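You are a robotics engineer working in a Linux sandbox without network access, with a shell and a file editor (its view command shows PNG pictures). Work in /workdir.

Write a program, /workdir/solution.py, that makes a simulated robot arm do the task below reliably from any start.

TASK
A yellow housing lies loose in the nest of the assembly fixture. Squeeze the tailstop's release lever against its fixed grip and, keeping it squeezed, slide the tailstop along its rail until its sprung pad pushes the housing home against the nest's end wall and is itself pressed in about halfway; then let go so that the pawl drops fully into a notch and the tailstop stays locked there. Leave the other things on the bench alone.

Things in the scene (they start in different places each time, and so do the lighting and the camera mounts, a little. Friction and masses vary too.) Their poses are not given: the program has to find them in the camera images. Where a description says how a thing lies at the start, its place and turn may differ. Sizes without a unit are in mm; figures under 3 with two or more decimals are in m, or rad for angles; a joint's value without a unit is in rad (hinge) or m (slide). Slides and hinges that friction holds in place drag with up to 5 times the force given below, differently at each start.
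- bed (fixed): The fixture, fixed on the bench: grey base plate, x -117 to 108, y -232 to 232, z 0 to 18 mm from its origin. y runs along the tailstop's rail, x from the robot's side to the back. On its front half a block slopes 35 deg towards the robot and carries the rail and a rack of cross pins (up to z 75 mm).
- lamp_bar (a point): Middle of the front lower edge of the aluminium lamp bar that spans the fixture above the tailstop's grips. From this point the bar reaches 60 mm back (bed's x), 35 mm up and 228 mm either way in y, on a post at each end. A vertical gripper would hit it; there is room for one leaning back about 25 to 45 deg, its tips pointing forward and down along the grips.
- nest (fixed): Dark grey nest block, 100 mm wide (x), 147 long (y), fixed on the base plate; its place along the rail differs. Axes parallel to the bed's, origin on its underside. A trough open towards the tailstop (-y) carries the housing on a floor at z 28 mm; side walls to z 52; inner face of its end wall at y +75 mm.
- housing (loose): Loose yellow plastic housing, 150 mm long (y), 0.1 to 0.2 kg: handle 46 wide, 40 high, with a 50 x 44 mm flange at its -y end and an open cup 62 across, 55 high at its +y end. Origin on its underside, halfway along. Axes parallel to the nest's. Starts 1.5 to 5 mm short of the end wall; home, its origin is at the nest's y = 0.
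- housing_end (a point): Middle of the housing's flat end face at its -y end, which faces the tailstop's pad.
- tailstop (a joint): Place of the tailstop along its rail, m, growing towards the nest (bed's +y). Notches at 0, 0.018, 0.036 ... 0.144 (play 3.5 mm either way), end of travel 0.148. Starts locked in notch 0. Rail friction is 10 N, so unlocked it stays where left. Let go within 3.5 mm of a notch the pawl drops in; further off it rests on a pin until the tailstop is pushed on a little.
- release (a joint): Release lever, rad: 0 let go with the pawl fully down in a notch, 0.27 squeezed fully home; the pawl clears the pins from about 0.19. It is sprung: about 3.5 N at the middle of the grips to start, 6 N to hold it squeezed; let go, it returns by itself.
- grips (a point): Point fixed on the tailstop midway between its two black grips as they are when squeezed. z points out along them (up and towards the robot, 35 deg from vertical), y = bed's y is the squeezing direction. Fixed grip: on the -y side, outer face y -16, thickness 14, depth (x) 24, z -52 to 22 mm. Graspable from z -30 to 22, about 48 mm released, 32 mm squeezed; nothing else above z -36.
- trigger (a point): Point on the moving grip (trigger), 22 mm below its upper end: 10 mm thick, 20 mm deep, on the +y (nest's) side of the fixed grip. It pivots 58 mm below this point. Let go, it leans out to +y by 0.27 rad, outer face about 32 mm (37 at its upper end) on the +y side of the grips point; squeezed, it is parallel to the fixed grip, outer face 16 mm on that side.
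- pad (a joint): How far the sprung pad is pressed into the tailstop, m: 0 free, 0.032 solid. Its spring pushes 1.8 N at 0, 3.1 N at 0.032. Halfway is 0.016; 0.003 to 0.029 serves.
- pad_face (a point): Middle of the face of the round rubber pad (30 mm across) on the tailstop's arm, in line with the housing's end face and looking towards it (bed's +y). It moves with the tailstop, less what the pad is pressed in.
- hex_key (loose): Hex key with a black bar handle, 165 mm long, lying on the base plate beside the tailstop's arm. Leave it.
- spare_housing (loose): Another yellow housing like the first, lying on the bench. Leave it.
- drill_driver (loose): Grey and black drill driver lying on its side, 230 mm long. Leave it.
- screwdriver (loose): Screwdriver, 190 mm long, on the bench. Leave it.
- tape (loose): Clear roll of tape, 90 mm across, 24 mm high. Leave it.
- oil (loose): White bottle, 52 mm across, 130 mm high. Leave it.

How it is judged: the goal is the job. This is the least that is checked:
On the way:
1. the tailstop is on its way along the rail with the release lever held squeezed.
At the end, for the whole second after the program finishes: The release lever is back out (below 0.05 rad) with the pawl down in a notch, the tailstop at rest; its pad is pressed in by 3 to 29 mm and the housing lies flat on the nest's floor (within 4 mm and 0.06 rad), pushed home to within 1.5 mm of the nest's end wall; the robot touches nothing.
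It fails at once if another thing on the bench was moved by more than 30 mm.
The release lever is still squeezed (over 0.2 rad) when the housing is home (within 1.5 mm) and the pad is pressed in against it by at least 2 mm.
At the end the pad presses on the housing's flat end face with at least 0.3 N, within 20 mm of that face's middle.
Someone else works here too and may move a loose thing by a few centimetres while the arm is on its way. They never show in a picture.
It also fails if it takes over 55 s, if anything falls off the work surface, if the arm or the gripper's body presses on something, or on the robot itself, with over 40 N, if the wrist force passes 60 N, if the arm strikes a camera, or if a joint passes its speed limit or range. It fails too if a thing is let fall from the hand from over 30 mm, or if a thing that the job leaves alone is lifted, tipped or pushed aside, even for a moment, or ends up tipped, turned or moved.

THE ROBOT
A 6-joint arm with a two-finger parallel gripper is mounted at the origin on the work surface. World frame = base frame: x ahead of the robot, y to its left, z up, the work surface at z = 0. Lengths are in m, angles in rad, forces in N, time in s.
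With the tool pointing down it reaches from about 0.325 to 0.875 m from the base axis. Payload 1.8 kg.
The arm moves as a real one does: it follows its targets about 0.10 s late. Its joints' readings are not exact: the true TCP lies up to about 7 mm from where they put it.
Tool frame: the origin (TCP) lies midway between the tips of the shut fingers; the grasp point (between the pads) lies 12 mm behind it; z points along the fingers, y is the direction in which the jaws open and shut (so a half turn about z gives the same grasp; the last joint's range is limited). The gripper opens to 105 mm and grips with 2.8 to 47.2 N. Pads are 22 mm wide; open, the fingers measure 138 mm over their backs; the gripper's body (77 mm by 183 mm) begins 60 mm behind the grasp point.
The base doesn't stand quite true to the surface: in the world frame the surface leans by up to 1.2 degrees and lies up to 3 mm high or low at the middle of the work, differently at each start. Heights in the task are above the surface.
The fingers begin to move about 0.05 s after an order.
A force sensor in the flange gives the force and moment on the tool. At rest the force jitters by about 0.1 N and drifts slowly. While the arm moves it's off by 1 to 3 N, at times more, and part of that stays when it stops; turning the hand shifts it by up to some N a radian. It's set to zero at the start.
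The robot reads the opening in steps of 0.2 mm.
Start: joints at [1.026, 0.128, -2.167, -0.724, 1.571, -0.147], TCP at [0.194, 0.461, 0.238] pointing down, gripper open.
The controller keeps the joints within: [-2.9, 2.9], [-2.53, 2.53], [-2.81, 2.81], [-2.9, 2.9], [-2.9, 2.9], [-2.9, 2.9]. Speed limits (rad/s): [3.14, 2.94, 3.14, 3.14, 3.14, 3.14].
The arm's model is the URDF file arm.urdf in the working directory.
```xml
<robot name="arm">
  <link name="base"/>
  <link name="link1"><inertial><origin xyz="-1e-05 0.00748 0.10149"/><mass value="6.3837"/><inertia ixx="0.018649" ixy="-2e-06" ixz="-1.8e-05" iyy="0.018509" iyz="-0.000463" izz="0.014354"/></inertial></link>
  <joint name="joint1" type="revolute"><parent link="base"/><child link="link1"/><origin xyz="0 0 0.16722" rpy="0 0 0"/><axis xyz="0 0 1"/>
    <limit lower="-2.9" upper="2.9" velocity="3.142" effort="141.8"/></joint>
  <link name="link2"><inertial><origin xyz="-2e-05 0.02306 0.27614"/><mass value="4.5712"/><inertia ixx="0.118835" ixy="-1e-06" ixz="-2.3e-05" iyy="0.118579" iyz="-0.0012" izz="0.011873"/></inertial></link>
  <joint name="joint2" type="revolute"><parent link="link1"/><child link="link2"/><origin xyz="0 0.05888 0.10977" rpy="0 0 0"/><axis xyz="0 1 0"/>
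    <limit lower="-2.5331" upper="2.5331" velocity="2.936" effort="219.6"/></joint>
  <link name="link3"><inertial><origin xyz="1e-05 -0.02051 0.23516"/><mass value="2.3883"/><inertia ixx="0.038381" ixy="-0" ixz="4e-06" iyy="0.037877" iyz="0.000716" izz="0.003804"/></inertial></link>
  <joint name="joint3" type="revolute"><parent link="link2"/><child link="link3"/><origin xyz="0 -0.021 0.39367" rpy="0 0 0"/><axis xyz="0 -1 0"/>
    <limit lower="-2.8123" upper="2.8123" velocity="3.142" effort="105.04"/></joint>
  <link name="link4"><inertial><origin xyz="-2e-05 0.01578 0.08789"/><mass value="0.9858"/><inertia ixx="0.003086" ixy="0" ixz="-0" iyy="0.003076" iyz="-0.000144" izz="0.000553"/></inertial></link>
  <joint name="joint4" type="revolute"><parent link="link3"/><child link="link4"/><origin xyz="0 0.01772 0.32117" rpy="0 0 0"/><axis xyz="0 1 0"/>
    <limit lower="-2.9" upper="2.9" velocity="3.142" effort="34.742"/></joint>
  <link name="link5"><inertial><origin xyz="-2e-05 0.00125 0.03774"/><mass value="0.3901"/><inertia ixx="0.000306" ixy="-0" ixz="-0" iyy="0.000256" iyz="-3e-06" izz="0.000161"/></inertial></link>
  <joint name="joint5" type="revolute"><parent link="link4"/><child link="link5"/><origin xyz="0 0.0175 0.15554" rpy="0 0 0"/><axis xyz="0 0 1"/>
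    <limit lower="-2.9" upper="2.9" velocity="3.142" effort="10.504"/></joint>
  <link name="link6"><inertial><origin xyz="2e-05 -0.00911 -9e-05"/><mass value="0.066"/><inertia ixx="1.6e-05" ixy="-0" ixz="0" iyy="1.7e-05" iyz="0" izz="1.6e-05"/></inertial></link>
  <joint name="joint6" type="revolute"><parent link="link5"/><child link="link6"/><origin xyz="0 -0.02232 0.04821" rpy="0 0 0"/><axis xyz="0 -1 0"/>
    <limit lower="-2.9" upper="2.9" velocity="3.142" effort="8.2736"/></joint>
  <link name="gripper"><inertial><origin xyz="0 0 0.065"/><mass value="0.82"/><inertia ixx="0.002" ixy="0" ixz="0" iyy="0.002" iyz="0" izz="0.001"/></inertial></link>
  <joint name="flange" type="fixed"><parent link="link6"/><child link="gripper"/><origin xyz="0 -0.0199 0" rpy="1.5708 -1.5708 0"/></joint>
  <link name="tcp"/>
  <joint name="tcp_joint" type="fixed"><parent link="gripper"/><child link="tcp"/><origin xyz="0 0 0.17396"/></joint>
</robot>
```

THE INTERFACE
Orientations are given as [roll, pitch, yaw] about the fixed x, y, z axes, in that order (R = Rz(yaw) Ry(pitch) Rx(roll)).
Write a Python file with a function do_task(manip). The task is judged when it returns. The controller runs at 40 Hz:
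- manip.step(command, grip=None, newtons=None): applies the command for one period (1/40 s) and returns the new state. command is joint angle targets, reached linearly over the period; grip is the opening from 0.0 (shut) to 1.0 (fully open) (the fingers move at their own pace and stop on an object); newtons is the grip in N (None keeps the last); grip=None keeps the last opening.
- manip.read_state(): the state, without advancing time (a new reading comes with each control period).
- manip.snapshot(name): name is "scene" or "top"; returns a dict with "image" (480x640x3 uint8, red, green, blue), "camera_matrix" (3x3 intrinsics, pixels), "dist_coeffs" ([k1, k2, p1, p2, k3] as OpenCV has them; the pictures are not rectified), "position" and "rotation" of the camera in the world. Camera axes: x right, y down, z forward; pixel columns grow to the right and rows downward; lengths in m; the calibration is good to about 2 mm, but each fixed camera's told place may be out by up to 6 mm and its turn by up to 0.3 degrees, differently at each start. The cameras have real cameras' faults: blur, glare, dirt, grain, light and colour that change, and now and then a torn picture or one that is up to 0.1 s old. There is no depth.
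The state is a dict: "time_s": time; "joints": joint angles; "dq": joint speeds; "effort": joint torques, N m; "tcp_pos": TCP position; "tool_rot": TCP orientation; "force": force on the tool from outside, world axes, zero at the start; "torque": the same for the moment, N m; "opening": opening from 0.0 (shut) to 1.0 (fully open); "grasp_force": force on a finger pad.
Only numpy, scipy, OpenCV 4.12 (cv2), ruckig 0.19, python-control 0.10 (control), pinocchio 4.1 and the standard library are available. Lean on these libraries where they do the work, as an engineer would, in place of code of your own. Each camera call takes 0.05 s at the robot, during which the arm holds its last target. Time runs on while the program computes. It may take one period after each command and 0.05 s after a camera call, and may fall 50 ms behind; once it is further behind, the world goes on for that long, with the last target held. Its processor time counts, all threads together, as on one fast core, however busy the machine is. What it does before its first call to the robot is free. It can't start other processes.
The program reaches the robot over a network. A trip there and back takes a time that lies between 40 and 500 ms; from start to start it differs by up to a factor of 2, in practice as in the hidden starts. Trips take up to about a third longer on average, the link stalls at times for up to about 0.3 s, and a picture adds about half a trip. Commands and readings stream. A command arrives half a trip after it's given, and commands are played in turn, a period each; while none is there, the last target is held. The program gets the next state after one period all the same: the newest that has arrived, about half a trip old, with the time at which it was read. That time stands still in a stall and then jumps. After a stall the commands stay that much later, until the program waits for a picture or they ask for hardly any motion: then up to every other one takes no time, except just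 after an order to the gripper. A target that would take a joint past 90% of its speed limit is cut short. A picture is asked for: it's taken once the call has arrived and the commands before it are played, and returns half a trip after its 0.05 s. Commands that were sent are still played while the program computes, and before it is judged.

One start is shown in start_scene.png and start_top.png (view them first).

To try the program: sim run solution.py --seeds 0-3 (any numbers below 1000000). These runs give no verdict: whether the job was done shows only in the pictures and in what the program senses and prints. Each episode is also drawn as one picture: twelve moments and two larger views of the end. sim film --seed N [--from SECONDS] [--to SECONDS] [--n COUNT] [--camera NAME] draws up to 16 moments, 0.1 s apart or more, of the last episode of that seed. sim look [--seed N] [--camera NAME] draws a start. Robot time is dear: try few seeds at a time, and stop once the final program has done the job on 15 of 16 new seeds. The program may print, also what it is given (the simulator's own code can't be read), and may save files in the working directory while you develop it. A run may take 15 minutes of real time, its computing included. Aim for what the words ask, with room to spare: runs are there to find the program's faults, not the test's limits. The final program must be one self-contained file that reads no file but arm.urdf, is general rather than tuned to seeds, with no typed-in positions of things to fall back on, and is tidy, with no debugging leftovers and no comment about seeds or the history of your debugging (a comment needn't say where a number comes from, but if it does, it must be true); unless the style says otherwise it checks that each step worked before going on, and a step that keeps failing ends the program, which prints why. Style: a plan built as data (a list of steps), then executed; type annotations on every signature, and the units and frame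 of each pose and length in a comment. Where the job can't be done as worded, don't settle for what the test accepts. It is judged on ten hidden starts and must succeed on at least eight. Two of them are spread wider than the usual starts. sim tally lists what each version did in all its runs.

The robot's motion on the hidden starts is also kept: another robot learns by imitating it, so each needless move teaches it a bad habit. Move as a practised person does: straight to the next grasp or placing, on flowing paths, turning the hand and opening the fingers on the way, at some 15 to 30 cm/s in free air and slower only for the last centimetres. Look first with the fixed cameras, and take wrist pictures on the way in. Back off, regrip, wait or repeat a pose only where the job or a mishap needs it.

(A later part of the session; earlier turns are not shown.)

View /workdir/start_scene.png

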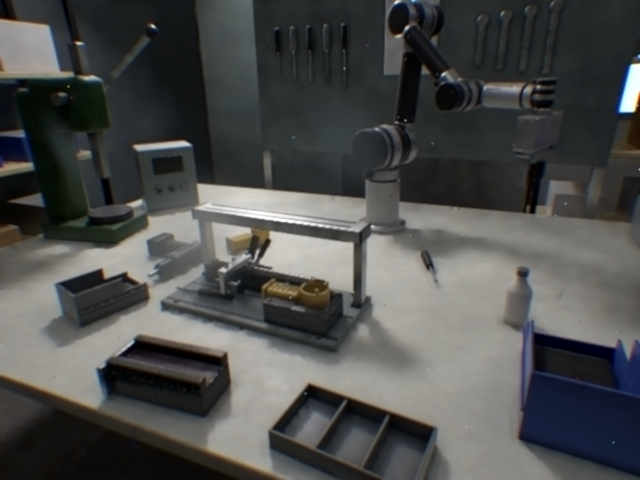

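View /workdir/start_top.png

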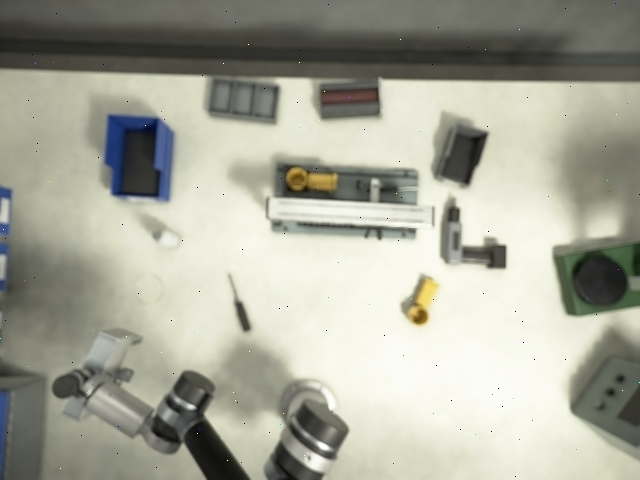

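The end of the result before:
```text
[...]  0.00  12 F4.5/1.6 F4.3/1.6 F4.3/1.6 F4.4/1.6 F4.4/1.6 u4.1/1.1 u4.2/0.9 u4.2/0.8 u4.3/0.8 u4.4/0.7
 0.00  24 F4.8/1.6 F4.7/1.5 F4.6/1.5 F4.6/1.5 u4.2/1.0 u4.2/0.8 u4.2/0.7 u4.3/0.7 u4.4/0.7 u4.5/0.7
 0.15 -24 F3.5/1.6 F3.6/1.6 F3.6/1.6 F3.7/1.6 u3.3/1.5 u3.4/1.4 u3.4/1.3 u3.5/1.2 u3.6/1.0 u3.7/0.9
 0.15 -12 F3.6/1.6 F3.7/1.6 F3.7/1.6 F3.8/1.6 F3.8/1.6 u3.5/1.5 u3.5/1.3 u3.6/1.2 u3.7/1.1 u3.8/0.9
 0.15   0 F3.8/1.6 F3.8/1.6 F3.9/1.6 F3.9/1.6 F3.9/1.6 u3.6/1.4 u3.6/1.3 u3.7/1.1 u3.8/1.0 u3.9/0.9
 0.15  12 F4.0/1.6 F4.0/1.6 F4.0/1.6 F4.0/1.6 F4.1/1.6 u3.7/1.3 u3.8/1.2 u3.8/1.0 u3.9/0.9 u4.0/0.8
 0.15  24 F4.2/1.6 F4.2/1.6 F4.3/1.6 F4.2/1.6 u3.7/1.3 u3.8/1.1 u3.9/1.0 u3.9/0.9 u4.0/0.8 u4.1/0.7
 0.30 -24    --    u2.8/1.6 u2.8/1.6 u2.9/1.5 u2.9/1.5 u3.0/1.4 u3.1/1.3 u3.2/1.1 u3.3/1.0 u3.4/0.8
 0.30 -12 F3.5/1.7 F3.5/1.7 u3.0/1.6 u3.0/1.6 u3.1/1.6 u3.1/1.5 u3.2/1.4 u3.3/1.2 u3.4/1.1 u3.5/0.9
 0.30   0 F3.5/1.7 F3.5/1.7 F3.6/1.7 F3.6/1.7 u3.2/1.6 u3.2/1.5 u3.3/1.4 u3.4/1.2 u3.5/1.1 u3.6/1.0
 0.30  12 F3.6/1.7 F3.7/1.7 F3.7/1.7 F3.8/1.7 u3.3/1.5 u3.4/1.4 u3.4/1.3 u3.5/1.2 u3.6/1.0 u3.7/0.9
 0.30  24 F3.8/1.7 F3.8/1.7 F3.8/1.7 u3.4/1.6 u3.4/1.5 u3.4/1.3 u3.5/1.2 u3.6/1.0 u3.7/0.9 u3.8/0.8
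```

```bash
cd /workdir; cat dbg.py > f1.py; echo "NOTCH_AIMS=(-5.6,-0.7,2.,-3.)" >> f1.py
cat dbg.py > f2.py; cat >> f2.py <<'E'
NOTCH_AIMS=(5.,-0.7,2.,-3.)
def bad(job): job.fixture.origin=job.fixture.origin+job.fixture.axes@GRIPS_TURN@[-.004,0,.045]
def fix(job): job.trigger_reach=0.
_look=look
def relook(job): job.fixture=None; _look(job)
PLAN.insert(1,Step('bad',bad)); PLAN.insert(5,Step('fix',fix))
PLAN[4]=Step("squeeze the lever", squeeze, (open_hand, withdraw, relook, choose_way, reach))
E
sim run f1.py --seeds 5; sim run f2.py --seeds 13
```

```text
seed 5: ran (15.89 s, 0.75 s of it while the program computed)
  peaks (forces smoothed over 0.04 s; joint_speed as a share of its limit): {'wrist_N': 17.61, 'joint_speed': 0.4}
  printed:
      push: aim 84.4 got 85.1 carry 1 peak [ 6. 17. 12.] end [  1. -15.   1.] t 9.1
      trigger in 35.3 out 30.5
    Could not let the pawl drop: the pawl rests on a pin (trigger 5 mm short).
      push: aim 89.3 got 88.2 carry 1 peak [ 2. 15.  5.] end [ -0. -15.   3.] t 11.9
      trigger in 35.3 out 36.8
    Locked in notch 5, pad in 26 mm. Seen: travel 87.7 mm, trigger out 0.26 rad, housing -0.5 mm from home.
       679_-8 [ 0.6 -0.6 -5. ] nest 108.7 flip False yerr 0.7
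seed 5 drawn, picture: /workdir/pics/film_20_5.png
1 run
seed 13: ran (31.01 s, 1.21 s of it while the program computed)
  peaks (forces smoothed over 0.04 s; joint_speed as a share of its limit): {'wrist_N': 15.37, 'joint_speed': 0.54}
  printed:
    Could not squeeze the lever: the fingers did not close on both grips (1 mm).
      trigger in 0.0 out -13.6
      push: aim 113.0 got 113.4 carry 1 peak [ 3. 15.  8.] end [  1. -15.   2.] t 20.6
      trigger in 0.0 out 24.0
    Could not check the result: the picture does not show the job done (travel 112.9 mm, trigger out 0.11 rad, housing 2.0 mm from home).
      push: aim 107.3 got 107.1 carry 1 peak [ 6. 10. 12.] end [ 2. 10. -7.] t 27.3
      trigger in 0.0 out 37.9
    Locked in notch 6, pad in 13 mm. Seen: travel 107.6 mm, trigger out 0.26 rad, housing 2.0 mm from home.
       659_15 [-0.1 -0.2 -5.6] nest 140.7 flip False yerr -1.2
seed 13 drawn, picture: /workdir/pics/film_21_13.png
1 run
```

```bash
cd /workdir; cat solution.py | sed -n 1,420p
```

```bash
cd /workdir; cat solution.py | sed -n '421,$p'; awk 'length>120{print FILENAME": "FNR": "length}' solution.py
```

```text
"""Clamp the housing in the assembly fixture with the tailstop.

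A wire model of the fixture is fitted to the two fixed cameras' pictures; that gives the grips'
pose and the notch to use. The hand comes in leaning back under the lamp bar, squeezes the lever
lightly to feel where the grips are, slides the tailstop to the notch and lets go, feeling whether
the pawl has dropped. PLAN, at the end of the file, lists the steps and their recoveries.
"""
from __future__ import annotations

from collections.abc import Callable, Iterable
from dataclasses import dataclass, replace
from itertools import product
from typing import Any

import cv2
import numpy as np
import pinocchio as pin
import ruckig
from scipy.interpolate import BPoly, CubicSpline
from scipy.optimize import least_squares
from scipy.spatial.transform import Rotation

Array = np.ndarray
MM = 1e-3


class StepFailed(Exception):
    """A step could not be done; the message says why."""


# ---------------------------------------------------------------- the fixture's shape
# Lengths in this part are in mm, in the bed's frame unless a comment says otherwise.

GRIPS_TURN = Rotation.from_euler("y", -35, degrees=True).as_matrix()  # grips frame in the bed's
GRIPS_POINT = np.array([-114.6, -89.4, 109.6])  # with the tailstop in notch 0
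TRIGGER_PIVOT = np.array([0.0, 11.0, -58.0])  # grips frame
TRIGGER_OUT = 0.27  # rad, lean of the trigger when the pawl is down
NEST_X, NEST_FLOOR = 42.0, 46.0
NOTCH_PITCH, LAST_NOTCH = 18.0, 8
PAD_FACE_Y = -28.8  # free, with the tailstop in notch 0
PAD_HALFWAY, HOUSING_HALF = 16.0, 75.0
HOUSING_SHORT = 3.25  # how far short of home the housing starts, on average


@dataclass(frozen=True)
class Box:
    """A block of the model: corners lo and hi (mm) in the frame of the part named."""
    part: str
    lo: tuple[float, float, float]
    hi: tuple[float, float, float]
    outline: bool = True  # False: only hides what lies behind it


BOXES = [
    Box("bed", (-117, -232, 0), (108, 232, 18)),  # base plate
    Box("bed", (-100, -232, 180), (-40, 232, 215)),  # lamp bar
    Box("bed", (-86, -229, 26), (-57, -208, 180)),  # posts
    Box("bed", (-86, 208, 26), (-57, 229, 180)),
    Box("bed", (-100, -203, 18), (-27, 203, 72), False),  # rail block
    Box("nest", (-50, -60, 0), (50, 87, 52)),
    Box("housing", (-25, -75, 0), (25, -68, 44)),  # flange
    Box("housing", (-23, -68, 0), (23, 13, 40)),  # handle
    Box("housing", (-28, 16, 0), (28, 72, 55), False),  # cup
    Box("grips", (-12, -16, -30), (12, -2, 22)),  # fixed grip
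    Box("trigger", (-10, -5, 30), (10, 5, 80)),
    Box("tailstop", (15, -12, -70), (172, 32, 0), False),  # arm and pad
]
# Dark grooves, end to end: two in the base plate and two in the top of the lamp bar.
PLATE, BAR, CUP = 0, 1, 8
GROOVES = [(PLATE, (85, -225, 18), (85, 225, 18)), (PLATE, (-6.5, -225, 18), (-6.5, 225, 18)),
           (BAR, (-55, -190, 215), (-55, 190, 215)), (BAR, (-85, -190, 215), (-85, 190, 215))]
CUP_Y, CUP_RADIUS, CUP_HEIGHT = 44.0, 31.0, 55.0  # housing frame
PARTS = ["bed", "nest", "housing", "tailstop", "grips", "trigger"]


@dataclass
class Fixture:
    """Where the fixture and its parts are."""
    origin: Array  # m, world
    turn: Array  # rotation vector of the bed, rad, world
    nest_y: float  # mm, bed frame
    housing_y: float  # mm, bed frame
    travel: float = 0.0  # mm, tailstop from notch 0
    lean: float = TRIGGER_OUT  # rad, trigger

    @property
    def axes(self) -> Array:
        return cv2.Rodrigues(self.turn)[0]

    def frames(self) -> tuple[Array, Array]:
        """Rotations and origins (m) of PARTS in the world."""
        grips = GRIPS_POINT + [0, self.travel, 0]
        eye, lean = np.eye(3), cv2.Rodrigues(np.array([-self.lean, 0, 0]))[0]
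        turns = np.array([eye, eye, eye, eye, GRIPS_TURN, GRIPS_TURN @ lean])
        places = np.array([[0, 0, 0], [NEST_X, self.nest_y, 18], [NEST_X, self.housing_y, NEST_FLOOR],
                           grips, grips, grips + GRIPS_TURN @ TRIGGER_PIVOT])
        axes = self.axes
        return axes @ turns, self.origin + MM * places @ axes.T

    def to_world(self, part: Array, points: Array) -> Array:
        """Points (mm, each in the frame of its entry of PARTS) to m, world."""
        turns, places = self.frames()
        return np.einsum("nij,nj->ni", turns[part], points * MM) + places[part]


# ---------------------------------------------------------------- seeing

PROFILE = np.arange(-15, 15.01, 0.5)  # px across a mark
CLEAR = 0.35  # clarity above which a part counts as seen
MOUNT_SPREAD = np.array([0.003] * 3 + [0.002] * 3)  # m and rad: usual error of a camera's told pose
BENCH_LEAN, BENCH_HEIGHT = 0.007, 0.003  # rad and m: usual departure of the bench from z = 0
HOUSING_SPREAD = 1.5  # mm about HOUSING_SHORT


class View:
    """One picture with its camera's calibration."""

    def __init__(self, shot: dict) -> None:
        raw = shot["image"]
        median = cv2.medianBlur(raw, 3)
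        speck = cv2.absdiff(raw, median).max(axis=2, keepdims=True) > 45
        image = cv2.GaussianBlur(np.where(speck, median, raw).astype(np.float32), (0, 0), 0.6)
        # White balance and exposure: the bench fills the middle of both cameras' pictures.
        self.image = image / np.percentile(image[160:400:4, 120:520:4], 70, axis=(0, 1)).astype(np.float32)
        self.matrix, self.distortion = shot["camera_matrix"], shot["dist_coeffs"]
        self.position = np.asarray(shot["position"])  # m, world
        self.axes = Rotation.from_euler("xyz", shot["rotation"]).as_matrix()

    def project(self, points: Array, error: Array = np.zeros(6)) -> Array:
        """Pixels of points (m, world); error is the mount's: shift (m) and turn (rad)."""
        local = (points - self.position - error[:3]) @ (self.axes @ cv2.Rodrigues(error[3:])[0])
        xy = local[:, :2] / local[:, 2:]
        r2 = (xy ** 2).sum(axis=1, keepdims=True)
        k1, k2, _, _, k3 = self.distortion
        return xy * (1 + r2 * (k1 + r2 * (k2 + r2 * k3))) * self.matrix[[0, 1], [0, 1]] + self.matrix[:2, 2]

    def sample(self, pixels: Array) -> Array:
        """Colours at a 2-D array of pixel positions."""
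        return cv2.remap(self.image, pixels.astype(np.float32), None, cv2.INTER_LINEAR,
                         borderMode=cv2.BORDER_REPLICATE)


def steady_view(manip: Any, camera: str) -> View:
    """The mean of two pictures in a row whose bands of rows line up, so that neither is torn."""
    def detail(shot: dict) -> Array:
        grey = cv2.medianBlur(shot["image"], 3).mean(axis=2, dtype=np.float32)
        return cv2.Sobel(cv2.GaussianBlur(grey, (0, 0), 1.2), -1, 1, 0)

    shot = manip.snapshot(camera)
    for _ in range(4):
        before, shot = shot, manip.snapshot(camera)
        a, b = detail(before), detail(shot)
        shifts = [cv2.matchTemplate(a[row:row + 24], b[row:row + 24, 20:-20], cv2.TM_CCORR).argmax() - 20
                  for row in range(96, 400, 24)]
        if np.abs(shifts).max() <= 1:
            return View({**shot, "image": cv2.addWeighted(before["image"], 0.5, shot["image"], 0.5, 0)})
    raise StepFailed(f"the {camera} camera's pictures keep changing")


def yellowness(colour: Array) -> Array:
    red, green, blue = np.moveaxis(colour, -1, 0)
    return (0.5 * (red + green) - blue) / (0.5 * (red + green) + 0.15)


@dataclass
class Marks:
    """Short pieces of the model's outline that one camera should see."""
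    part: Array  # index into PARTS
    point: Array  # mm, part frame
    along: Array  # unit vector, part frame
    groove: Array  # True for a dark line, False for an edge

    def subset(self, keep: Array) -> Marks:
        return Marks(self.part[keep], self.point[keep], self.along[keep], self.groove[keep])


def visible_marks(fixture: Fixture, view: View) -> Marks:
    turns, places = fixture.frames()
    eyes = np.einsum("nji,nj->ni", turns, view.position - places) / MM  # camera in each part's frame
    rows = []

    def add(part: int, a: Array, b: Array, groove: bool = False, box: int = -1) -> None:
        length = np.linalg.norm(b - a)
        count = int(length / (16.3 if part == 0 else 9.1))
        for share in (np.arange(count) + 1) / (count + 1):
            rows.append((part, a + share * (b - a), (b - a) / length, groove, box))

    for index, box in enumerate(BOXES):
        if not box.outline:
            continue
        part, bounds = PARTS.index(box.part), np.array([box.lo, box.hi], float)
        facing = np.array([eyes[part] < box.lo, eyes[part] > box.hi])
        for axis, side_j, side_k in product(range(3), (0, 1), (0, 1)):
            j, k = (axis + 1) % 3, (axis + 2) % 3
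            if facing[side_j, j] != facing[side_k, k]:
                ends = bounds.copy()
                ends[:, j], ends[:, k] = bounds[side_j, j], bounds[side_k, k]
                if box.part != "housing" or ends[:, 1].min() == -HOUSING_HALF or axis == 1:  # not yellow on yellow
                    add(part, ends[0], ends[1], box=index)
    for box, a, b in GROOVES:
        add(0, np.array(a, float), np.array(b, float), True, box)
    housing = PARTS.index("housing")
    centre = np.array([0, CUP_Y, 0])
    sight = eyes[housing] - centre
    if sight[2] > np.linalg.norm(sight[:2]):  # from above the cup shows its rim, otherwise its side
        for angle in np.linspace(-2.0, 2.0, 15):
            s, c = np.sin(angle), np.cos(angle)
            rows.append((housing, centre + [CUP_RADIUS * s, CUP_RADIUS * c, CUP_HEIGHT], [c, -s, 0], False, CUP))
    else:
        side = centre + CUP_RADIUS * np.array([-sight[1], sight[0], 0]) / np.linalg.norm(sight[:2])
        for height in np.linspace(28, 50, 5):
            rows.append((housing, side + [0, 0, height], [0, 0, 1], False, CUP))

    part, point, along, groove, ids = map(np.array, zip(*rows))
    world = fixture.to_world(part, point)
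    seen = np.ones(len(part), bool)
    for index, box in enumerate(BOXES[1:], 1):  # the plate hides nothing
        frame = PARTS.index(box.part)
        local = (world - places[frame]) @ turns[frame] / MM
        with np.errstate(divide="ignore"):
            cuts = (np.array([box.lo, box.hi])[:, None] + np.array([-3, 3])[:, None, None] - local) / (eyes[frame] - local)
        enter, leave = cuts.min(axis=0).max(axis=1), cuts.max(axis=0).min(axis=1)
        hidden = (np.maximum(enter, 0) < leave) & (ids != index)
        seen &= ~hidden
    return Marks(part, point, along, groove).subset(seen)


def edge_profiles(fixture: Fixture, view: View, error: Array, marks: Marks) -> tuple[Array, Array, Array]:
    """Each mark's pixel, its normal, and how edge-like the picture is along that normal."""
    pixel = view.project(fixture.to_world(marks.part, marks.point), error)
    tangent = view.project(fixture.to_world(marks.part, marks.point + marks.along), error) - pixel
    tangent /= np.linalg.norm(tangent, axis=1, keepdims=True)
    normal = tangent[:, ::-1] * [1, -1]
    across = pixel[:, None] + PROFILE[:, None] * normal[:, None]
    colour = np.mean([view.sample(across + shift * tangent[:, None]) for shift in (-1.5, 0, 1.5)], axis=0)
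    light = colour ** 2.2  # blur acts on light, so edges are found there
    light /= (light[:, np.abs(PROFILE) <= 4].max(axis=(1, 2), keepdims=True) + 0.01) ** 0.55 * 1.6
    grey = light.mean(axis=2)
    step = np.abs(np.roll(grey, 2, 1) - np.roll(grey, -2, 1))
    yellow = light @ np.array([0.5, 0.5, -1.0])
    yellow_step = np.abs(np.roll(yellow, 2, 1) - np.roll(yellow, -2, 1))
    dip = np.maximum(np.minimum(np.roll(grey, 4, 1), np.roll(grey, -4, 1)) - grey, 0) * 2
    strength = np.where(marks.groove[:, None], dip, step)
    strength = np.where((marks.part == PARTS.index("housing"))[:, None], yellow_step, strength)
    strength[:, :4] = strength[:, -4:] = 0
    return pixel, normal, strength


def nearest_edges(strength: Array, reach: float) -> tuple[Array, Array]:
    """Offset (px) and weight (0 to 1) of the best edge within reach (px) of each mark."""
    before, after = np.roll(strength, 1, 1), np.roll(strength, -1, 1)
    peaks = np.where((strength >= before) & (strength > after) & (np.abs(PROFILE) <= reach), strength, 0)
    best = (peaks * np.exp(-(PROFILE / reach) ** 2)).argmax(axis=1)
    rows = np.arange(len(best))
    low, top, high = before[rows, best], peaks[rows, best], after[rows, best]
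    offset = PROFILE[best] + 0.25 * np.clip((high - low) / np.maximum(2 * top - low - high, 1e-6), -1, 1)
    return offset, np.clip((top - 0.015) / 0.10, 0, 1)


def find_fixture(views: list[View]) -> Fixture:
    """A first guess from plan views of the pictures: a dark plate on a light bench, a yellow housing on it."""
    cell = 7.0  # mm
    xs, ys = np.arange(250, 1000, cell), np.arange(-560, 560, cell)  # mm, world: the bench within reach

    def plan_view(view: View, height: float) -> Array:
        grid = np.stack(np.meshgrid(xs, ys, [height], indexing="ij"), axis=-1).reshape(-1, 3)
        return view.sample(view.project(grid * MM).reshape(len(xs), len(ys), 2))

    def contrast(dark: Array, rim: Array) -> Array:
        return cv2.filter2D(dark, -1, (rim > 0) / (rim > 0).sum() - (rim < 0) / (rim < 0).sum())

    dark_top, dark_scene = (1 - np.clip(plan_view(view, 9).mean(axis=2), 0.45, 1.0) for view in views)
    yellow = sum(np.clip(yellowness(plan_view(view, 80)) - 0.05, 0, 0.3) for view in views)
    u, v = np.meshgrid(*[cell * np.arange(-40, 41)] * 2, indexing="ij")
    best = (-np.inf, 0.0, 0, 0)
    for yaw in np.radians(np.arange(-40, 41, 2)):
        x, y = np.cos(yaw) * u + np.sin(yaw) * v, np.cos(yaw) * v - np.sin(yaw) * u
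        plate = BOXES[PLATE]
        depth = np.minimum.reduce([x - plate.lo[0], plate.hi[0] - x, plate.hi[1] - np.abs(y)])  # mm inside its edge
        rim = np.where(np.abs(depth) < 25, np.sign(depth), 0)
        trough = (np.abs(x - NEST_X) < 25) & (y > 0) & (depth > 0)
        score = (contrast(dark_top, rim * ((x > 20) | (x < -95)))  # the lamp bar covers the rest
                 + 0.3 * contrast(dark_scene, rim * (x > -20))
                 + 0.6 * cv2.filter2D(yellow, -1, trough / trough.sum()))
        i, j = np.unravel_index(score.argmax(), score.shape)
        best = max(best, (score[i, j], yaw, i, j))
    _, yaw, i, j = best
    return place_housing(Fixture(np.array([xs[i], ys[j], 0]) * MM, np.array([0, 0, yaw]), 0, 0), views, np.zeros((2, 6)))


def place_housing(fixture: Fixture, views: list[View], errors: Array) -> Fixture:
    """The fixture with housing and nest put where the yellow is along the trough's line."""
    line = np.arange(-100, 300.0)
    strip = np.stack(np.meshgrid(NEST_X + np.arange(-15, 16, 5), line, [82], indexing="ij"), axis=-1).reshape(-1, 3)
    world = fixture.to_world(np.zeros(len(strip), int), strip)
    profile = sum(np.clip(yellowness(view.sample(view.project(world, error).reshape(-1, len(line), 2))), 0, 0.35).mean(axis=0)
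                  for view, error in zip(views, errors))
    window = np.convolve(np.ones(2 * int(HOUSING_HALF) + 1), np.ones(21))
    housing_y = float(line[np.convolve(profile, window, "same").argmax()])
    return replace(fixture, housing_y=housing_y, nest_y=housing_y + HOUSING_SHORT)


def best_match(fixture: Fixture, view: View, error: Array, part: str, name: str, values: Array) -> tuple[float, float]:
    """Which of values, for the named field, lays a part's outline best on the picture, and how clearly (0 to 1)."""
    marks = visible_marks(fixture, view)
    marks = marks.subset((marks.part == PARTS.index(part)) & (marks.along[:, 1] ** 2 < 0.7))
    if len(marks.part) == 0:
        return float(getattr(fixture, name)), 0.0
    scores = [np.sqrt(edge_profiles(replace(fixture, **{name: value}), view, error, marks)[2][:, len(PROFILE) // 2]).mean()
              for value in values]
    return float(values[np.argmax(scores)]), float(max(scores))


def realigned(fixture: Fixture, view: View, error: Array) -> tuple[Array, float]:
    """The mount's error with the pan and tilt added that lay the fixture best on the picture, and how well."""
    marks = visible_marks(fixture, view)
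    marks = marks.subset(~np.isin(marks.part, [PARTS.index("nest"), PARTS.index("housing")]))
    pixel, normal, strength = edge_profiles(fixture, view, error, marks)
    shifts = np.array(list(product(np.arange(-9, 9.1), repeat=2)))
    column = np.rint((shifts @ normal.T - PROFILE[0]) * 2).astype(int)
    scores = np.sqrt(strength)[np.arange(len(pixel)), column].mean(axis=1)
    du, dv = shifts[scores.argmax()]
    return error + np.array([0, 0, 0, dv, -du, 0]) / view.matrix[0, 0], float(scores.max())


def refine(fixture: Fixture, views: list[View], errors: Array, reach: float) -> tuple[Fixture, Array]:
    """Fit the model to the edges within reach (px) of it, allowing for the cameras' mounting errors."""
    found = []
    for view, error in zip(views, errors):
        marks = visible_marks(fixture, view)
        pixel, normal, strength = edge_profiles(fixture, view, error, marks)
        offset, weight = nearest_edges(strength, reach)
        found.append((marks, pixel + offset[:, None] * normal, normal, np.sqrt(weight / (1 + (2.5 * offset / reach) ** 2))))

    def unpack(p: Array) -> tuple[Fixture, Array]:
        return replace(fixture, origin=p[:3], turn=p[3:6], nest_y=p[6] / MM, housing_y=p[7] / MM), p[8:].reshape(-1, 6)

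    def misfit(p: Array) -> Array:
        trial, mounts = unpack(p)
        misses = [weight * ((view.project(trial.to_world(marks.part, marks.point), mount) - edge) * normal).sum(axis=1)
                  for view, mount, (marks, edge, normal, weight) in zip(views, mounts, found)]
        level = [*(trial.axes[:2, 2] / BENCH_LEAN), trial.origin[2] / BENCH_HEIGHT]
        short = (trial.nest_y - trial.housing_y - HOUSING_SHORT) / HOUSING_SPREAD
        return np.concatenate([*misses, level, [short], (mounts / MOUNT_SPREAD).ravel()])

    start = np.r_[fixture.origin, fixture.turn, fixture.nest_y * MM, fixture.housing_y * MM, errors.ravel()]
    return unpack(least_squares(misfit, start, method="lm", max_nfev=45, ftol=1e-3).x)


def fit_fixture(fixture: Fixture, views: list[View]) -> tuple[Fixture, Array]:
    """The fixture, and each camera's mounting error, from a rough guess."""
    errors = np.zeros((len(views), 6))

    def promise(trial: Fixture) -> float:
        return sum(realigned(trial, view, np.zeros(6))[1] for view in views)

    fixture = max((replace(fixture, turn=fixture.turn + [0, 0, yaw]) for yaw in np.radians(np.arange(-4.5, 4.6, 1.5))), key=promise)
    fixture = max((replace(fixture, origin=fixture.origin + shift * fixture.axes[:, 1]) for shift in np.arange(-3, 4) * 0.012), key=promise)
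    for reaches in ((4.0, 3.0), (4.0, 3.0), (3.0, 2.5, 2.0, 2.0)):
        errors = np.array([realigned(fixture, view, error)[0] for view, error in zip(views, errors)])
        fixture = place_housing(fixture, views, errors)
        trials = fixture.housing_y + np.arange(-14, 14.1)
        housing_y, _ = max((best_match(fixture, view, error, "housing", "housing_y", trials)
                            for view, error in zip(views, errors)), key=lambda match: match[1])
        fixture = replace(fixture, housing_y=housing_y, nest_y=housing_y + HOUSING_SHORT)
        for reach in reaches:
            fixture, errors = refine(fixture, views, errors, reach)
    return fixture, errors


def matched_share(fixture: Fixture, view: View, error: Array) -> float:
    """The share of the model's outline that lies within a pixel of an edge in the picture."""
    offset, weight = nearest_edges(edge_profiles(fixture, view, error, visible_marks(fixture, view))[2], 2.0)
    return float(np.mean((weight > 0.1) & (np.abs(offset) < 1.0)))


def disagreement(fixture: Fixture, views: list[View], errors: Array) -> float:
    """The furthest (mm) that one picture alone puts the grips or the housing from where the fit has them."""
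    span, worst = np.arange(-24, 24.1), 0.0
    for (view, error), (part, name) in product(zip(views, errors), (("grips", "travel"), ("housing", "housing_y"))):
        value, clarity = best_match(fixture, view, error, part, name, getattr(fixture, name) + span)
        if clarity > CLEAR:
            worst = max(worst, abs(value - getattr(fixture, name)))
    return worst


# ---------------------------------------------------------------- moving
# From here on lengths are in m, angles in rad, forces in N and poses in the world frame,
# unless a comment says otherwise.

PERIOD = 1 / 40  # s
FULL_OPENING = 0.105
JOINT_ROOM = np.array([2.8, 2.4, 2.72, 2.6, 2.8, 2.8])  # range used; keeps the wrist off the forearm
AIR_SPEED, NEAR_SPEED, JOINT_SPEED = 0.28, 0.05, 1.7  # m/s, m/s, rad/s
RUN_IN, RUN_OUT = 0.05, 0.09  # straight stretches along the fingers, to and from the grips
MODEL = pin.buildModelFromUrdf("arm.urdf")
DATA = MODEL.createData()
TCP = MODEL.getFrameId("tcp")


def tcp_pose(joints: Array) -> pin.SE3:
    pin.framesForwardKinematics(MODEL, DATA, joints)
    return DATA.oMf[TCP].copy()


def solve_pose(pose: pin.SE3, seed: Array) -> Array:
    """Joint angles near seed that put the TCP at pose."""
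    joints = seed.copy()
    for _ in range(80):
        error = pin.log6(tcp_pose(joints).actInv(pose)).vector
        if np.abs(error).max() < 1e-6:
            return joints
        jacobian = pin.computeFrameJacobian(MODEL, DATA, joints, TCP)
        move = jacobian.T @ np.linalg.solve(jacobian @ jacobian.T + 1e-5 * np.eye(6), error)
        joints += move / max(1.0, np.abs(move).max() / 0.3)
    raise StepFailed("a pose is out of the arm's reach")


def solve_place(place: Array, seed: Array) -> Array:
    """Joint angles that put the TCP at place, with the last link's pitch and the hand's joints as in seed."""
```

```text
    free = np.array([[1, 0, 0, 0, 0, 0], [0, 1, 0, -1, 0, 0], [0, 0, 1, 1, 0, 0]], float).T
    joints = seed.copy()
    for _ in range(40):
        error = place - tcp_pose(joints).translation
        if np.abs(error).max() < 1e-6:
            return joints
        jacobian = pin.computeFrameJacobian(MODEL, DATA, joints, TCP, pin.LOCAL_WORLD_ALIGNED)[:3] @ free
        move = free @ np.linalg.solve(jacobian, error)
        joints += move / max(1.0, np.abs(move).max() / 0.3)
    raise StepFailed("the way in is out of the arm's reach")


def ramp(distance: float, speed: float, acceleration: float) -> Array:
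    """A jerk-limited run from 0 to distance, from rest to rest: one value a period."""
    wish, run = ruckig.InputParameter(1), ruckig.Trajectory(1)
    wish.target_position = [distance]
    wish.max_velocity, wish.max_acceleration, wish.max_jerk = [speed], [acceleration], [6 * acceleration]
    ruckig.Ruckig(1).calculate(wish, run)
    times = PERIOD * np.arange(1, np.ceil(run.duration / PERIOD) + 1)
    return np.array([run.at_time(min(t, run.duration))[0][0] for t in times])


def timed(path: Array, speeds: Array) -> Array:
    """Joint targets, one a period, along a joint path with a TCP speed (m/s) for each of its points."""
    places = np.array([tcp_pose(joints).translation for joints in path])
    by_tcp = np.linalg.norm(np.diff(places, axis=0), axis=1) / speeds[1:]
    by_joints = np.abs(np.diff(path, axis=0)).max(axis=1) / JOINT_SPEED
    clock = np.r_[0, np.cumsum((by_tcp ** 4 + by_joints ** 4) ** 0.25)]  # s at full pace
    return CubicSpline(clock, path)(ramp(clock[-1], 1.0, 2.5))


def smoothstep(x: Array) -> Array:
    x = np.clip(x, 0, 1)
    return x * x * (3 - 2 * x)


def way_in(start: Array, goal: Array, lift: float) -> Array:
    """Joint targets for one sweep from start to goal that ends straight along the fingers; lift raises its arc."""
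    end = tcp_pose(goal)
    fingers = end.rotation[:, 2]
    backs = np.linspace(0, RUN_IN, 16)
    straight = [goal]
    for back in backs[1:]:
        straight.insert(0, solve_pose(pin.SE3(end.rotation, end.translation - back * fingers), straight[0]))
    first, gate = tcp_pose(start).translation, end.translation - RUN_IN * fingers
    if start[4] * goal[4] < 0:  # a wrist that turns over needs height
        lead = 0.35 * (gate - first) * [1, 1, 0] + [0.02, 0, 0.10]
    else:  # swing round the base, so that the elbow need not fold up
        lead = 0.4 * np.cross(first, [0, 0, 1]) + [0, 0, 0.06]
    corners = np.array([first, first + lead + [0, 0, lift], gate - (0.08 + lift) * fingers, gate])
    shares = np.linspace(0, 1, 60)[1:-1]
    places = BPoly(corners[:, None], [0, 1])(shares)
    sweep = [solve_place(place, start + turned * (straight[0] - start))
             for place, turned in zip(places, smoothstep(shares / 0.92))]
    to_go = np.r_[np.linalg.norm(np.vstack([first, places]) - gate, axis=1) + RUN_IN, backs[::-1]]
    speeds = np.minimum(AIR_SPEED, np.sqrt(NEAR_SPEED ** 2 + 2 * 0.25 * np.maximum(to_go - 0.02, 0)))
    return timed(np.vstack([start, *sweep, *straight]), speeds)


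def straight_line(start: Array, goal: pin.SE3, speed: float) -> Array:
    """Joint targets that take the TCP straight from where start puts it to goal."""
    first, path = tcp_pose(start), [start]
    for share in np.linspace(0, 1, 12)[1:]:
        path.append(solve_pose(pin.SE3.Interpolate(first, goal, share), path[-1]))
    return timed(np.array(path), np.full(len(path), speed))


def shifted(pose: pin.SE3, shift: Array) -> pin.SE3:
    """The pose moved by shift (m, world)."""
    return pin.SE3(pose.rotation, pose.translation + shift)


class Arm:
    """The robot, with the last command and the newest state kept."""

    def __init__(self, manip: Any) -> None:
        self.manip = manip
        self.state = manip.read_state()
        self.history = [self.state]  # distinct states, oldest first
        self.command = np.array(self.state["joints"])
        self.force_zero = np.zeros(3)  # N, world: the sensor's reading with nothing touched

    def tick(self, command: Array | None = None, opening: float | None = None, newtons: float | None = None) -> None:
        """One control period; opening is in m."""
        if command is not None:
            self.command = command
        self.state = self.manip.step(self.command, None if opening is None else opening / FULL_OPENING, newtons)
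        if self.state["time_s"] > self.history[-1]["time_s"]:
            self.history.append(self.state)

    def guard(self, force_limit: float) -> None:
        """Stop pushing, and fail, if the wrist bears more than force_limit."""
        load = np.linalg.norm(self.force)
        if load > force_limit:
            self.tick(np.array(self.state["joints"]))
            raise StepFailed(f"the hand is held up ({load:.0f} N)")

    def follow(self, targets: Iterable[Array], force_limit: float) -> None:
        for target in targets:
            self.tick(target)
            self.guard(force_limit)

    def wait(self, done: Callable[[], bool], seconds: float) -> bool:
        """Hold the last command until done() or for that long; whether it came true."""
        for _ in range(round(seconds / PERIOD)):
            if done():
                return True
            self.tick()
        return done()

    def recent(self, key: str, count: int = 4) -> Array:
        return np.array([state[key] for state in self.history[-count:]])

    @property
    def force(self) -> Array:
        return self.state["force"] - self.force_zero

    @property
    def width(self) -> float:
        return self.state["opening"] * FULL_OPENING

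    @property
    def still(self) -> bool:
        return bool(np.ptp(self.recent("tcp_pos"), axis=0).max() < 0.0002)


# ---------------------------------------------------------------- the job

HAND_LEAN = np.radians(37)  # from vertical: a little more than the grips', to clear the lamp bar
TIP_DEPTH = 0.010  # TCP beyond the grips point, along the fingers
TRIGGER_FIRST = 0.004  # the hand arrives this far to the bed's -y, so the trigger is home before the fixed grip is met
SQUEEZED_WIDTH, CLEAR_WIDTH = 0.0319, 0.095
LIGHT_GRIP, FIRM_GRIP = 4.5, 36.0  # the light grip works the lever but cannot shift the tailstop
TOUCH = 0.4  # N on a pad
SLIDE_SPEED, SLIDE_ACCELERATION = 0.08, 0.2  # m/s, m/s^2
LEAST_DRAG = 11.0  # N to slide the tailstop, until more is felt
BUMP, FORCE_LIMIT = 25.0, 55.0  # N at the wrist: in free air, and holding the grips
LONGEST_LAG = 0.9  # s from a command to the reading that shows its effect
SIDE_GIVE = 8e-5  # m/s per N: how the hand yields across the rail
NOTCH_AIMS = (-0.7, -3.2, 2.0, -5.5)  # mm from the notch, first try and later tries
JOINT_STIFFNESS = np.array([2000.0, 3300.0, 1485.0, 485.0, 320.0, 325.0])  # N m/rad, servos, measured
JOINT_FRICTION = np.array([11.7, 15.8, 8.2, 2.8, 1.1, 0.68])  # N m, measured
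# Points on the gripper's body and open fingers: m, tool frame.
HAND_POINTS = np.array([*product((-0.039, 0.039), np.linspace(-0.092, 0.092, 5), (-0.072, -0.12, -0.17)),
                        *product((-0.012, 0.012), (-0.069, -0.052, 0.052, 0.069), (0.0, -0.03, -0.06))])
# The wrist as it is at the start, then turned over: the hand's turn in the grips frame, and a seed posture.
WRISTS = ((np.diag([1.0, -1.0, -1.0]), np.array([0.0, 1.0, -2.3, -2.3, 1.6, 0.0])),
          (np.diag([-1.0, 1.0, -1.0]), np.array([0.0, 0.7, -1.5, 1.9, -1.6, 0.0])))


@dataclass
class Job:
    """What is known so far."""
    arm: Arm
    fixture: Fixture | None = None
    mount_errors: Array | None = None  # m and rad: top camera, scene camera
    notch: int = 0
    misses: int = 0  # times the pawl did not drop
    hand_turn: Array | None = None  # one of WRISTS, once chosen
    way: Array | None = None  # joint targets to the grips, one a period
    rail_zero: float | None = None  # m along the rail: the TCP's reading when it holds the grips in notch 0
    grips_place: float = 0.0  # m along the rail: the TCP's reading when it holds the grips where they are
    trigger_reach: float = 0.0  # m from the grips point to where a finger first met the trigger

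    @property
    def rail(self) -> Array:
        """Unit vector along the rail towards the nest, world."""
        return self.fixture.axes[:, 1]

    @property
    def aim(self) -> float:
        """Travel (mm) at which to let go."""
        return self.notch * NOTCH_PITCH + NOTCH_AIMS[self.misses % len(NOTCH_AIMS)]

    def pad_pressed(self, travel: float) -> float:
        """How far (mm) the pad is pressed in at that travel (mm), with the housing home."""
        return PAD_FACE_Y + travel - (self.fixture.nest_y - HOUSING_HALF)

    def grasp_pose(self, hand_turn: Array) -> pin.SE3:
        """The TCP's pose (world) with the open fingers either side of the grips."""
        turn = self.fixture.axes @ Rotation.from_euler("y", -HAND_LEAN).as_matrix() @ hand_turn
        grips = self.fixture.frames()[1][PARTS.index("grips")]
        return pin.SE3(turn, grips + TIP_DEPTH * turn[:, 2] - TRIGGER_FIRST * self.rail)

    def finger_place(self, state: dict) -> float:
        """Where (m along the rail) the pad on the trigger's side is."""
        return state["tcp_pos"] @ self.rail + state["opening"] * FULL_OPENING / 2


def look(job: Job) -> None:
    """Find the fixture and choose the notch that presses the pad in nearest to halfway."""
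    views = [steady_view(job.arm.manip, name) for name in ("top", "scene")]
    fixture, errors = fit_fixture(job.fixture or find_fixture(views), views)
    shares = [matched_share(fixture, view, error) for view, error in zip(views, errors)]
    if min(shares) < 0.2 or max(shares) < 0.5:
        raise StepFailed(f"the fixture's outline is not clear (matched {shares[0]:.0%} and {shares[1]:.0%})")
    if job.fixture is None and disagreement(fixture, views, errors) > 4.5:
        raise StepFailed("the two cameras disagree about the grips or the housing")
    if job.fixture is not None:  # the housing may have been moved since the first look; the nest has not
        fixture.nest_y = job.fixture.nest_y
    job.fixture, job.mount_errors, job.rail_zero = fixture, errors, None
    job.notch = round((PAD_HALFWAY - job.pad_pressed(NOTCH_AIMS[0])) / NOTCH_PITCH)
    if not 1 <= job.notch <= LAST_NOTCH:
        raise StepFailed("no notch suits where the nest is")


def clearance(fixture: Fixture, targets: Array) -> float:
    """The least distance (m) between the open hand and the fixture's frame along joint targets."""
    poses = [tcp_pose(joints) for joints in targets[::2]]
    world = np.vstack([HAND_POINTS @ pose.rotation.T + pose.translation for pose in poses])
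    points = (world - fixture.origin) @ fixture.axes / MM
    return MM * min(np.linalg.norm(points - np.clip(points, box.lo, box.hi), axis=1).min()
                    for box in BOXES if box.part == "bed")


def choose_way(job: Job) -> None:
    """Work out the way to the grips. The wrist turns over only if the job does not fit the joints' range otherwise."""
    start = job.arm.command
    if job.hand_turn is not None:
        pose = job.grasp_pose(job.hand_turn)
        if np.linalg.norm(pose.translation - tcp_pose(start).translation) < 1.5 * RUN_OUT:
            job.way = straight_line(start, pose, 2 * NEAR_SPEED)
            return
    for (hand_turn, seed), lift in product(WRISTS, (0.0, 0.06, 0.12)):
        pose = job.grasp_pose(hand_turn)
        let_go_at = shifted(pose, job.aim * MM * job.rail)
        try:
            goal = solve_pose(pose, seed)
            way = way_in(start, goal, lift)
            later = [solve_pose(shifted(let_go_at, -back * pose.rotation[:, 2]), goal) for back in (0, RUN_OUT)]
        except StepFailed:
            continue
        sweep = way[:-round(1.0 / PERIOD)]  # the last second is the run in under the lamp bar
        if (np.abs(np.vstack([way, later])) < JOINT_ROOM).all() and clearance(job.fixture, sweep) > 0.03:
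            job.hand_turn, job.way = hand_turn, way
            return
    raise StepFailed("there is no clear way to the grips within the arm's reach")


def reach(job: Job) -> None:
    """Bring the open fingers either side of the grips."""
    job.arm.follow(job.way, BUMP)


def squeeze(job: Job) -> None:
    """Close lightly; the width, and which finger bears, tell where the grips are."""
    arm, first = job.arm, len(job.arm.history)
    arm.tick(opening=0.0, newtons=LIGHT_GRIP)
    stopped = arm.wait(lambda: arm.recent("grasp_force").min() > 0.8 * LIGHT_GRIP
                       and np.ptp(arm.recent("opening")) * FULL_OPENING < 0.0005, 2.5)
    if not stopped or not SQUEEZED_WIDTH - 0.002 < arm.width < SQUEEZED_WIDTH + 0.030:
        raise StepFailed(f"the fingers did not close on both grips ({arm.width / MM:.0f} mm)")
    states = arm.history[first - 1:]
    met = next(index for index, state in enumerate(states) if state["grasp_force"] > TOUCH)
    arm.force_zero = np.median([state["force"] for state in states[max(met - 4, 0):max(met, 1)]], axis=0)
    on_trigger = (arm.recent("force").mean(axis=0) - arm.force_zero) @ job.rail > LIGHT_GRIP
    gap = max(arm.width - SQUEEZED_WIDTH, 0.0) / 2
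    job.grips_place = arm.state["tcp_pos"] @ job.rail + (gap if on_trigger else -gap)
    if job.rail_zero is None:
        job.rail_zero = job.grips_place - job.fixture.travel * MM
        job.trigger_reach = job.finger_place(states[met]) - job.grips_place
    if not on_trigger and gap > 0.001:  # the fixed grip stopped the fingers before the trigger was home
        push(job, job.grips_place - 0.001, carry=False)
        if arm.width > SQUEEZED_WIDTH + 0.008:
            raise StepFailed("the lever does not squeeze home")


def push(job: Job, goal: float, carry: bool) -> None:
    """Move the closed hand to goal (m along the rail, as the TCP reads); with carry, tighten and take the tailstop along.

    In contact the servos act as plain springs. The targets are therefore set ahead by the stretch
    that joint friction and the rail's drag take up, and the hand yields to forces across the rail.
    """
    arm, rail = job.arm, job.rail
    joints = arm.recent("joints").mean(axis=0)
    start = tcp_pose(joints)
    here = start.translation @ rail
    way = np.sign(goal - here)
    along = np.r_[way * rail, 0, 0, 0]
    stretch_at_rest = arm.command - joints
    torque_at_rest = arm.recent("effort").mean(axis=0) - pin.computeGeneralizedGravity(MODEL, DATA, joints)
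    run = here + way * ramp(abs(goal - here), SLIDE_SPEED, SLIDE_ACCELERATION)
    earliest_end = max(len(run), round(LONGEST_LAG / PERIOD))
    firmness = float(arm.state["grasp_force"] > FIRM_GRIP / 2)  # 0 light to 1 firm
    aside, drag = np.zeros(3), LEAST_DRAG
    for count in range(len(run) + round(1.5 / PERIOD)):
        place, force = run[min(count, len(run) - 1)], arm.force
        arm.guard(FORCE_LIMIT)
        if carry and way * (place - job.grips_place) > -0.001:
            firmness = min(firmness + PERIOD / 0.15, 1.0)
        if count < len(run) or not arm.still:
            drag += 0.15 * (max(-way * force @ rail, LEAST_DRAG) - drag)
        aside += SIDE_GIVE * PERIOD * (force - (force @ rail) * rail)
        joints = solve_pose(shifted(start, (place - here) * rail + aside), joints)
        jacobian = pin.computeFrameJacobian(MODEL, DATA, joints, TCP, pin.LOCAL_WORLD_ALIGNED)
        rates = np.linalg.solve(jacobian, along)  # rad/m
        torque = JOINT_FRICTION * np.tanh(rates / 0.05) + firmness * drag * jacobian.T @ along
        stretch = smoothstep((count + 1) * PERIOD / 0.25) * (torque - torque_at_rest) / JOINT_STIFFNESS
        arm.tick(joints + stretch_at_rest + stretch, newtons=LIGHT_GRIP + firmness * (FIRM_GRIP - LIGHT_GRIP))
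        if count >= earliest_end and arm.still and abs(arm.state["tcp_pos"] @ rail - goal) < 0.003:
            break
    if carry:
        job.grips_place = arm.state["tcp_pos"] @ rail
        job.fixture.travel = (job.grips_place - job.rail_zero) / MM


def slide(job: Job) -> None:
    """Slide the tailstop to the chosen notch with the lever held squeezed."""
    for _ in range(3):
        push(job, job.rail_zero + job.aim * MM, carry=True)
        if abs(job.arm.width - SQUEEZED_WIDTH) > 0.004:
            raise StepFailed(f"the lever is not held squeezed ({job.arm.width / MM:.0f} mm)")
        if abs(job.fixture.travel - job.aim) < 1.5:
            return
    raise StepFailed(f"the tailstop stopped at {job.fixture.travel:.1f} mm, not {job.aim:.1f} mm")


def open_hand(job: Job) -> None:
    """Slacken the arm and open the fingers at a pace the trigger can follow."""
    arm = job.arm
    pushing, slack = arm.command, np.array(arm.state["joints"])
    for count, width in enumerate(np.arange(arm.width - 0.006, CLEAR_WIDTH, 0.09 * PERIOD)):
        arm.tick(pushing + smoothstep((count + 1) * PERIOD / 0.15) * (slack - pushing), max(width, 0.0))
    arm.tick(opening=CLEAR_WIDTH)
    if not arm.wait(lambda: arm.width > CLEAR_WIDTH - 0.015, 2.0):
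        raise StepFailed("the fingers do not open")


def let_go(job: Job) -> None:
    """Let the lever out. With the pawl down, the trigger follows the finger as far as it first stood."""
    first = len(job.arm.history)
    open_hand(job)
    states = job.arm.history[first - 1:]
    last_touch = max((index for index, state in enumerate(states[:-1]) if state["grasp_force"] > TOUCH), default=0)
    short = job.trigger_reach - (job.finger_place(states[last_touch + 1]) - job.grips_place)
    if short > 0.003:
        job.misses += 1
        raise StepFailed(f"the pawl rests on a pin (trigger {short / MM:.0f} mm short)")


def withdraw(job: Job) -> None:
    """Draw the hand back along the fingers."""
    arm = job.arm
    pose = tcp_pose(arm.command)
    targets = straight_line(arm.command, shifted(pose, -RUN_OUT * pose.rotation[:, 2]), 0.2)
    arm.follow(targets, FORCE_LIMIT)


def inspect(job: Job) -> None:
    """See that the lever is out, the tailstop where it was left and the housing against the end wall."""
    fixture, error = job.fixture, job.mount_errors[1]
    for _ in range(3):
        view = View(job.arm.manip.snapshot("scene"))
        travel, _ = best_match(fixture, view, error, "grips", "travel", fixture.travel + np.arange(-14, 14.1, 0.5))
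        lean, clarity = best_match(replace(fixture, travel=travel), view, error, "trigger", "lean", np.arange(0.04, 0.34, 0.01))
        housing_y, _ = best_match(replace(fixture, housing_y=fixture.nest_y), view, error, "housing", "housing_y",
                                  fixture.nest_y + np.arange(-14, 6.1, 0.5))
        found = f"travel {travel:.1f} mm, trigger out {lean:.2f} rad, housing {fixture.nest_y - housing_y:.1f} mm from home"
        if clarity <= CLEAR:
            continue
        if lean > TRIGGER_OUT - 0.06 and abs(travel - fixture.travel) < 5 and fixture.nest_y - housing_y < 4.5:
            print(f"Locked in notch {job.notch}, pad in {job.pad_pressed(fixture.travel):.0f} mm. Seen: {found}.")
            return
    if clarity > CLEAR:
        job.misses += int(lean <= TRIGGER_OUT - 0.06)
        raise StepFailed(f"the picture does not show the job done ({found})")
    print(f"Locked in notch {job.notch} by touch; the camera cannot make out the grips.")


@dataclass(frozen=True)
class Step:
    name: str
    action: Callable[[Job], None]
    recovery: tuple[Callable[[Job], None], ...] = ()  # done before the action is tried again
    tries: int = 3


PLAN = [
    Step("find the fixture", look, tries=4),
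    Step("choose the way in", choose_way, tries=1),
    Step("reach for the grips", reach, (withdraw, look, choose_way)),
    Step("squeeze the lever", squeeze, (open_hand, withdraw, look, choose_way, reach)),
    Step("slide to the notch", slide, (open_hand, squeeze)),
    Step("let the pawl drop", let_go, (squeeze, slide), tries=len(NOTCH_AIMS)),
    Step("withdraw the hand", withdraw, tries=1),
    Step("check the result", inspect, (choose_way, reach, squeeze, slide, let_go, withdraw), tries=2),
]


def carry_out(step: Step, job: Job) -> bool:
    """Try a step until it works or its tries are used up; whether it worked."""
    for attempt in range(step.tries):
        try:
            for action in (*(step.recovery if attempt else ()), step.action):
                action(job)
            return True
        except StepFailed as reason:
            print(f"Could not {step.name}: {reason}.")
    return False


def do_task(manip: Any) -> None:
    job = Job(Arm(manip))
    for step in PLAN:
        if not carry_out(step, job):
            print(f"Giving up at the step '{step.name}'.")
            return
solution.py: 221: 123
solution.py: 288: 121
solution.py: 296: 126
solution.py: 309: 123
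solution.py: 333: 124
solution.py: 357: 132
solution.py: 358: 140
solution.py: 689: 122
solution.py: 775: 128
solution.py: 778: 124
```

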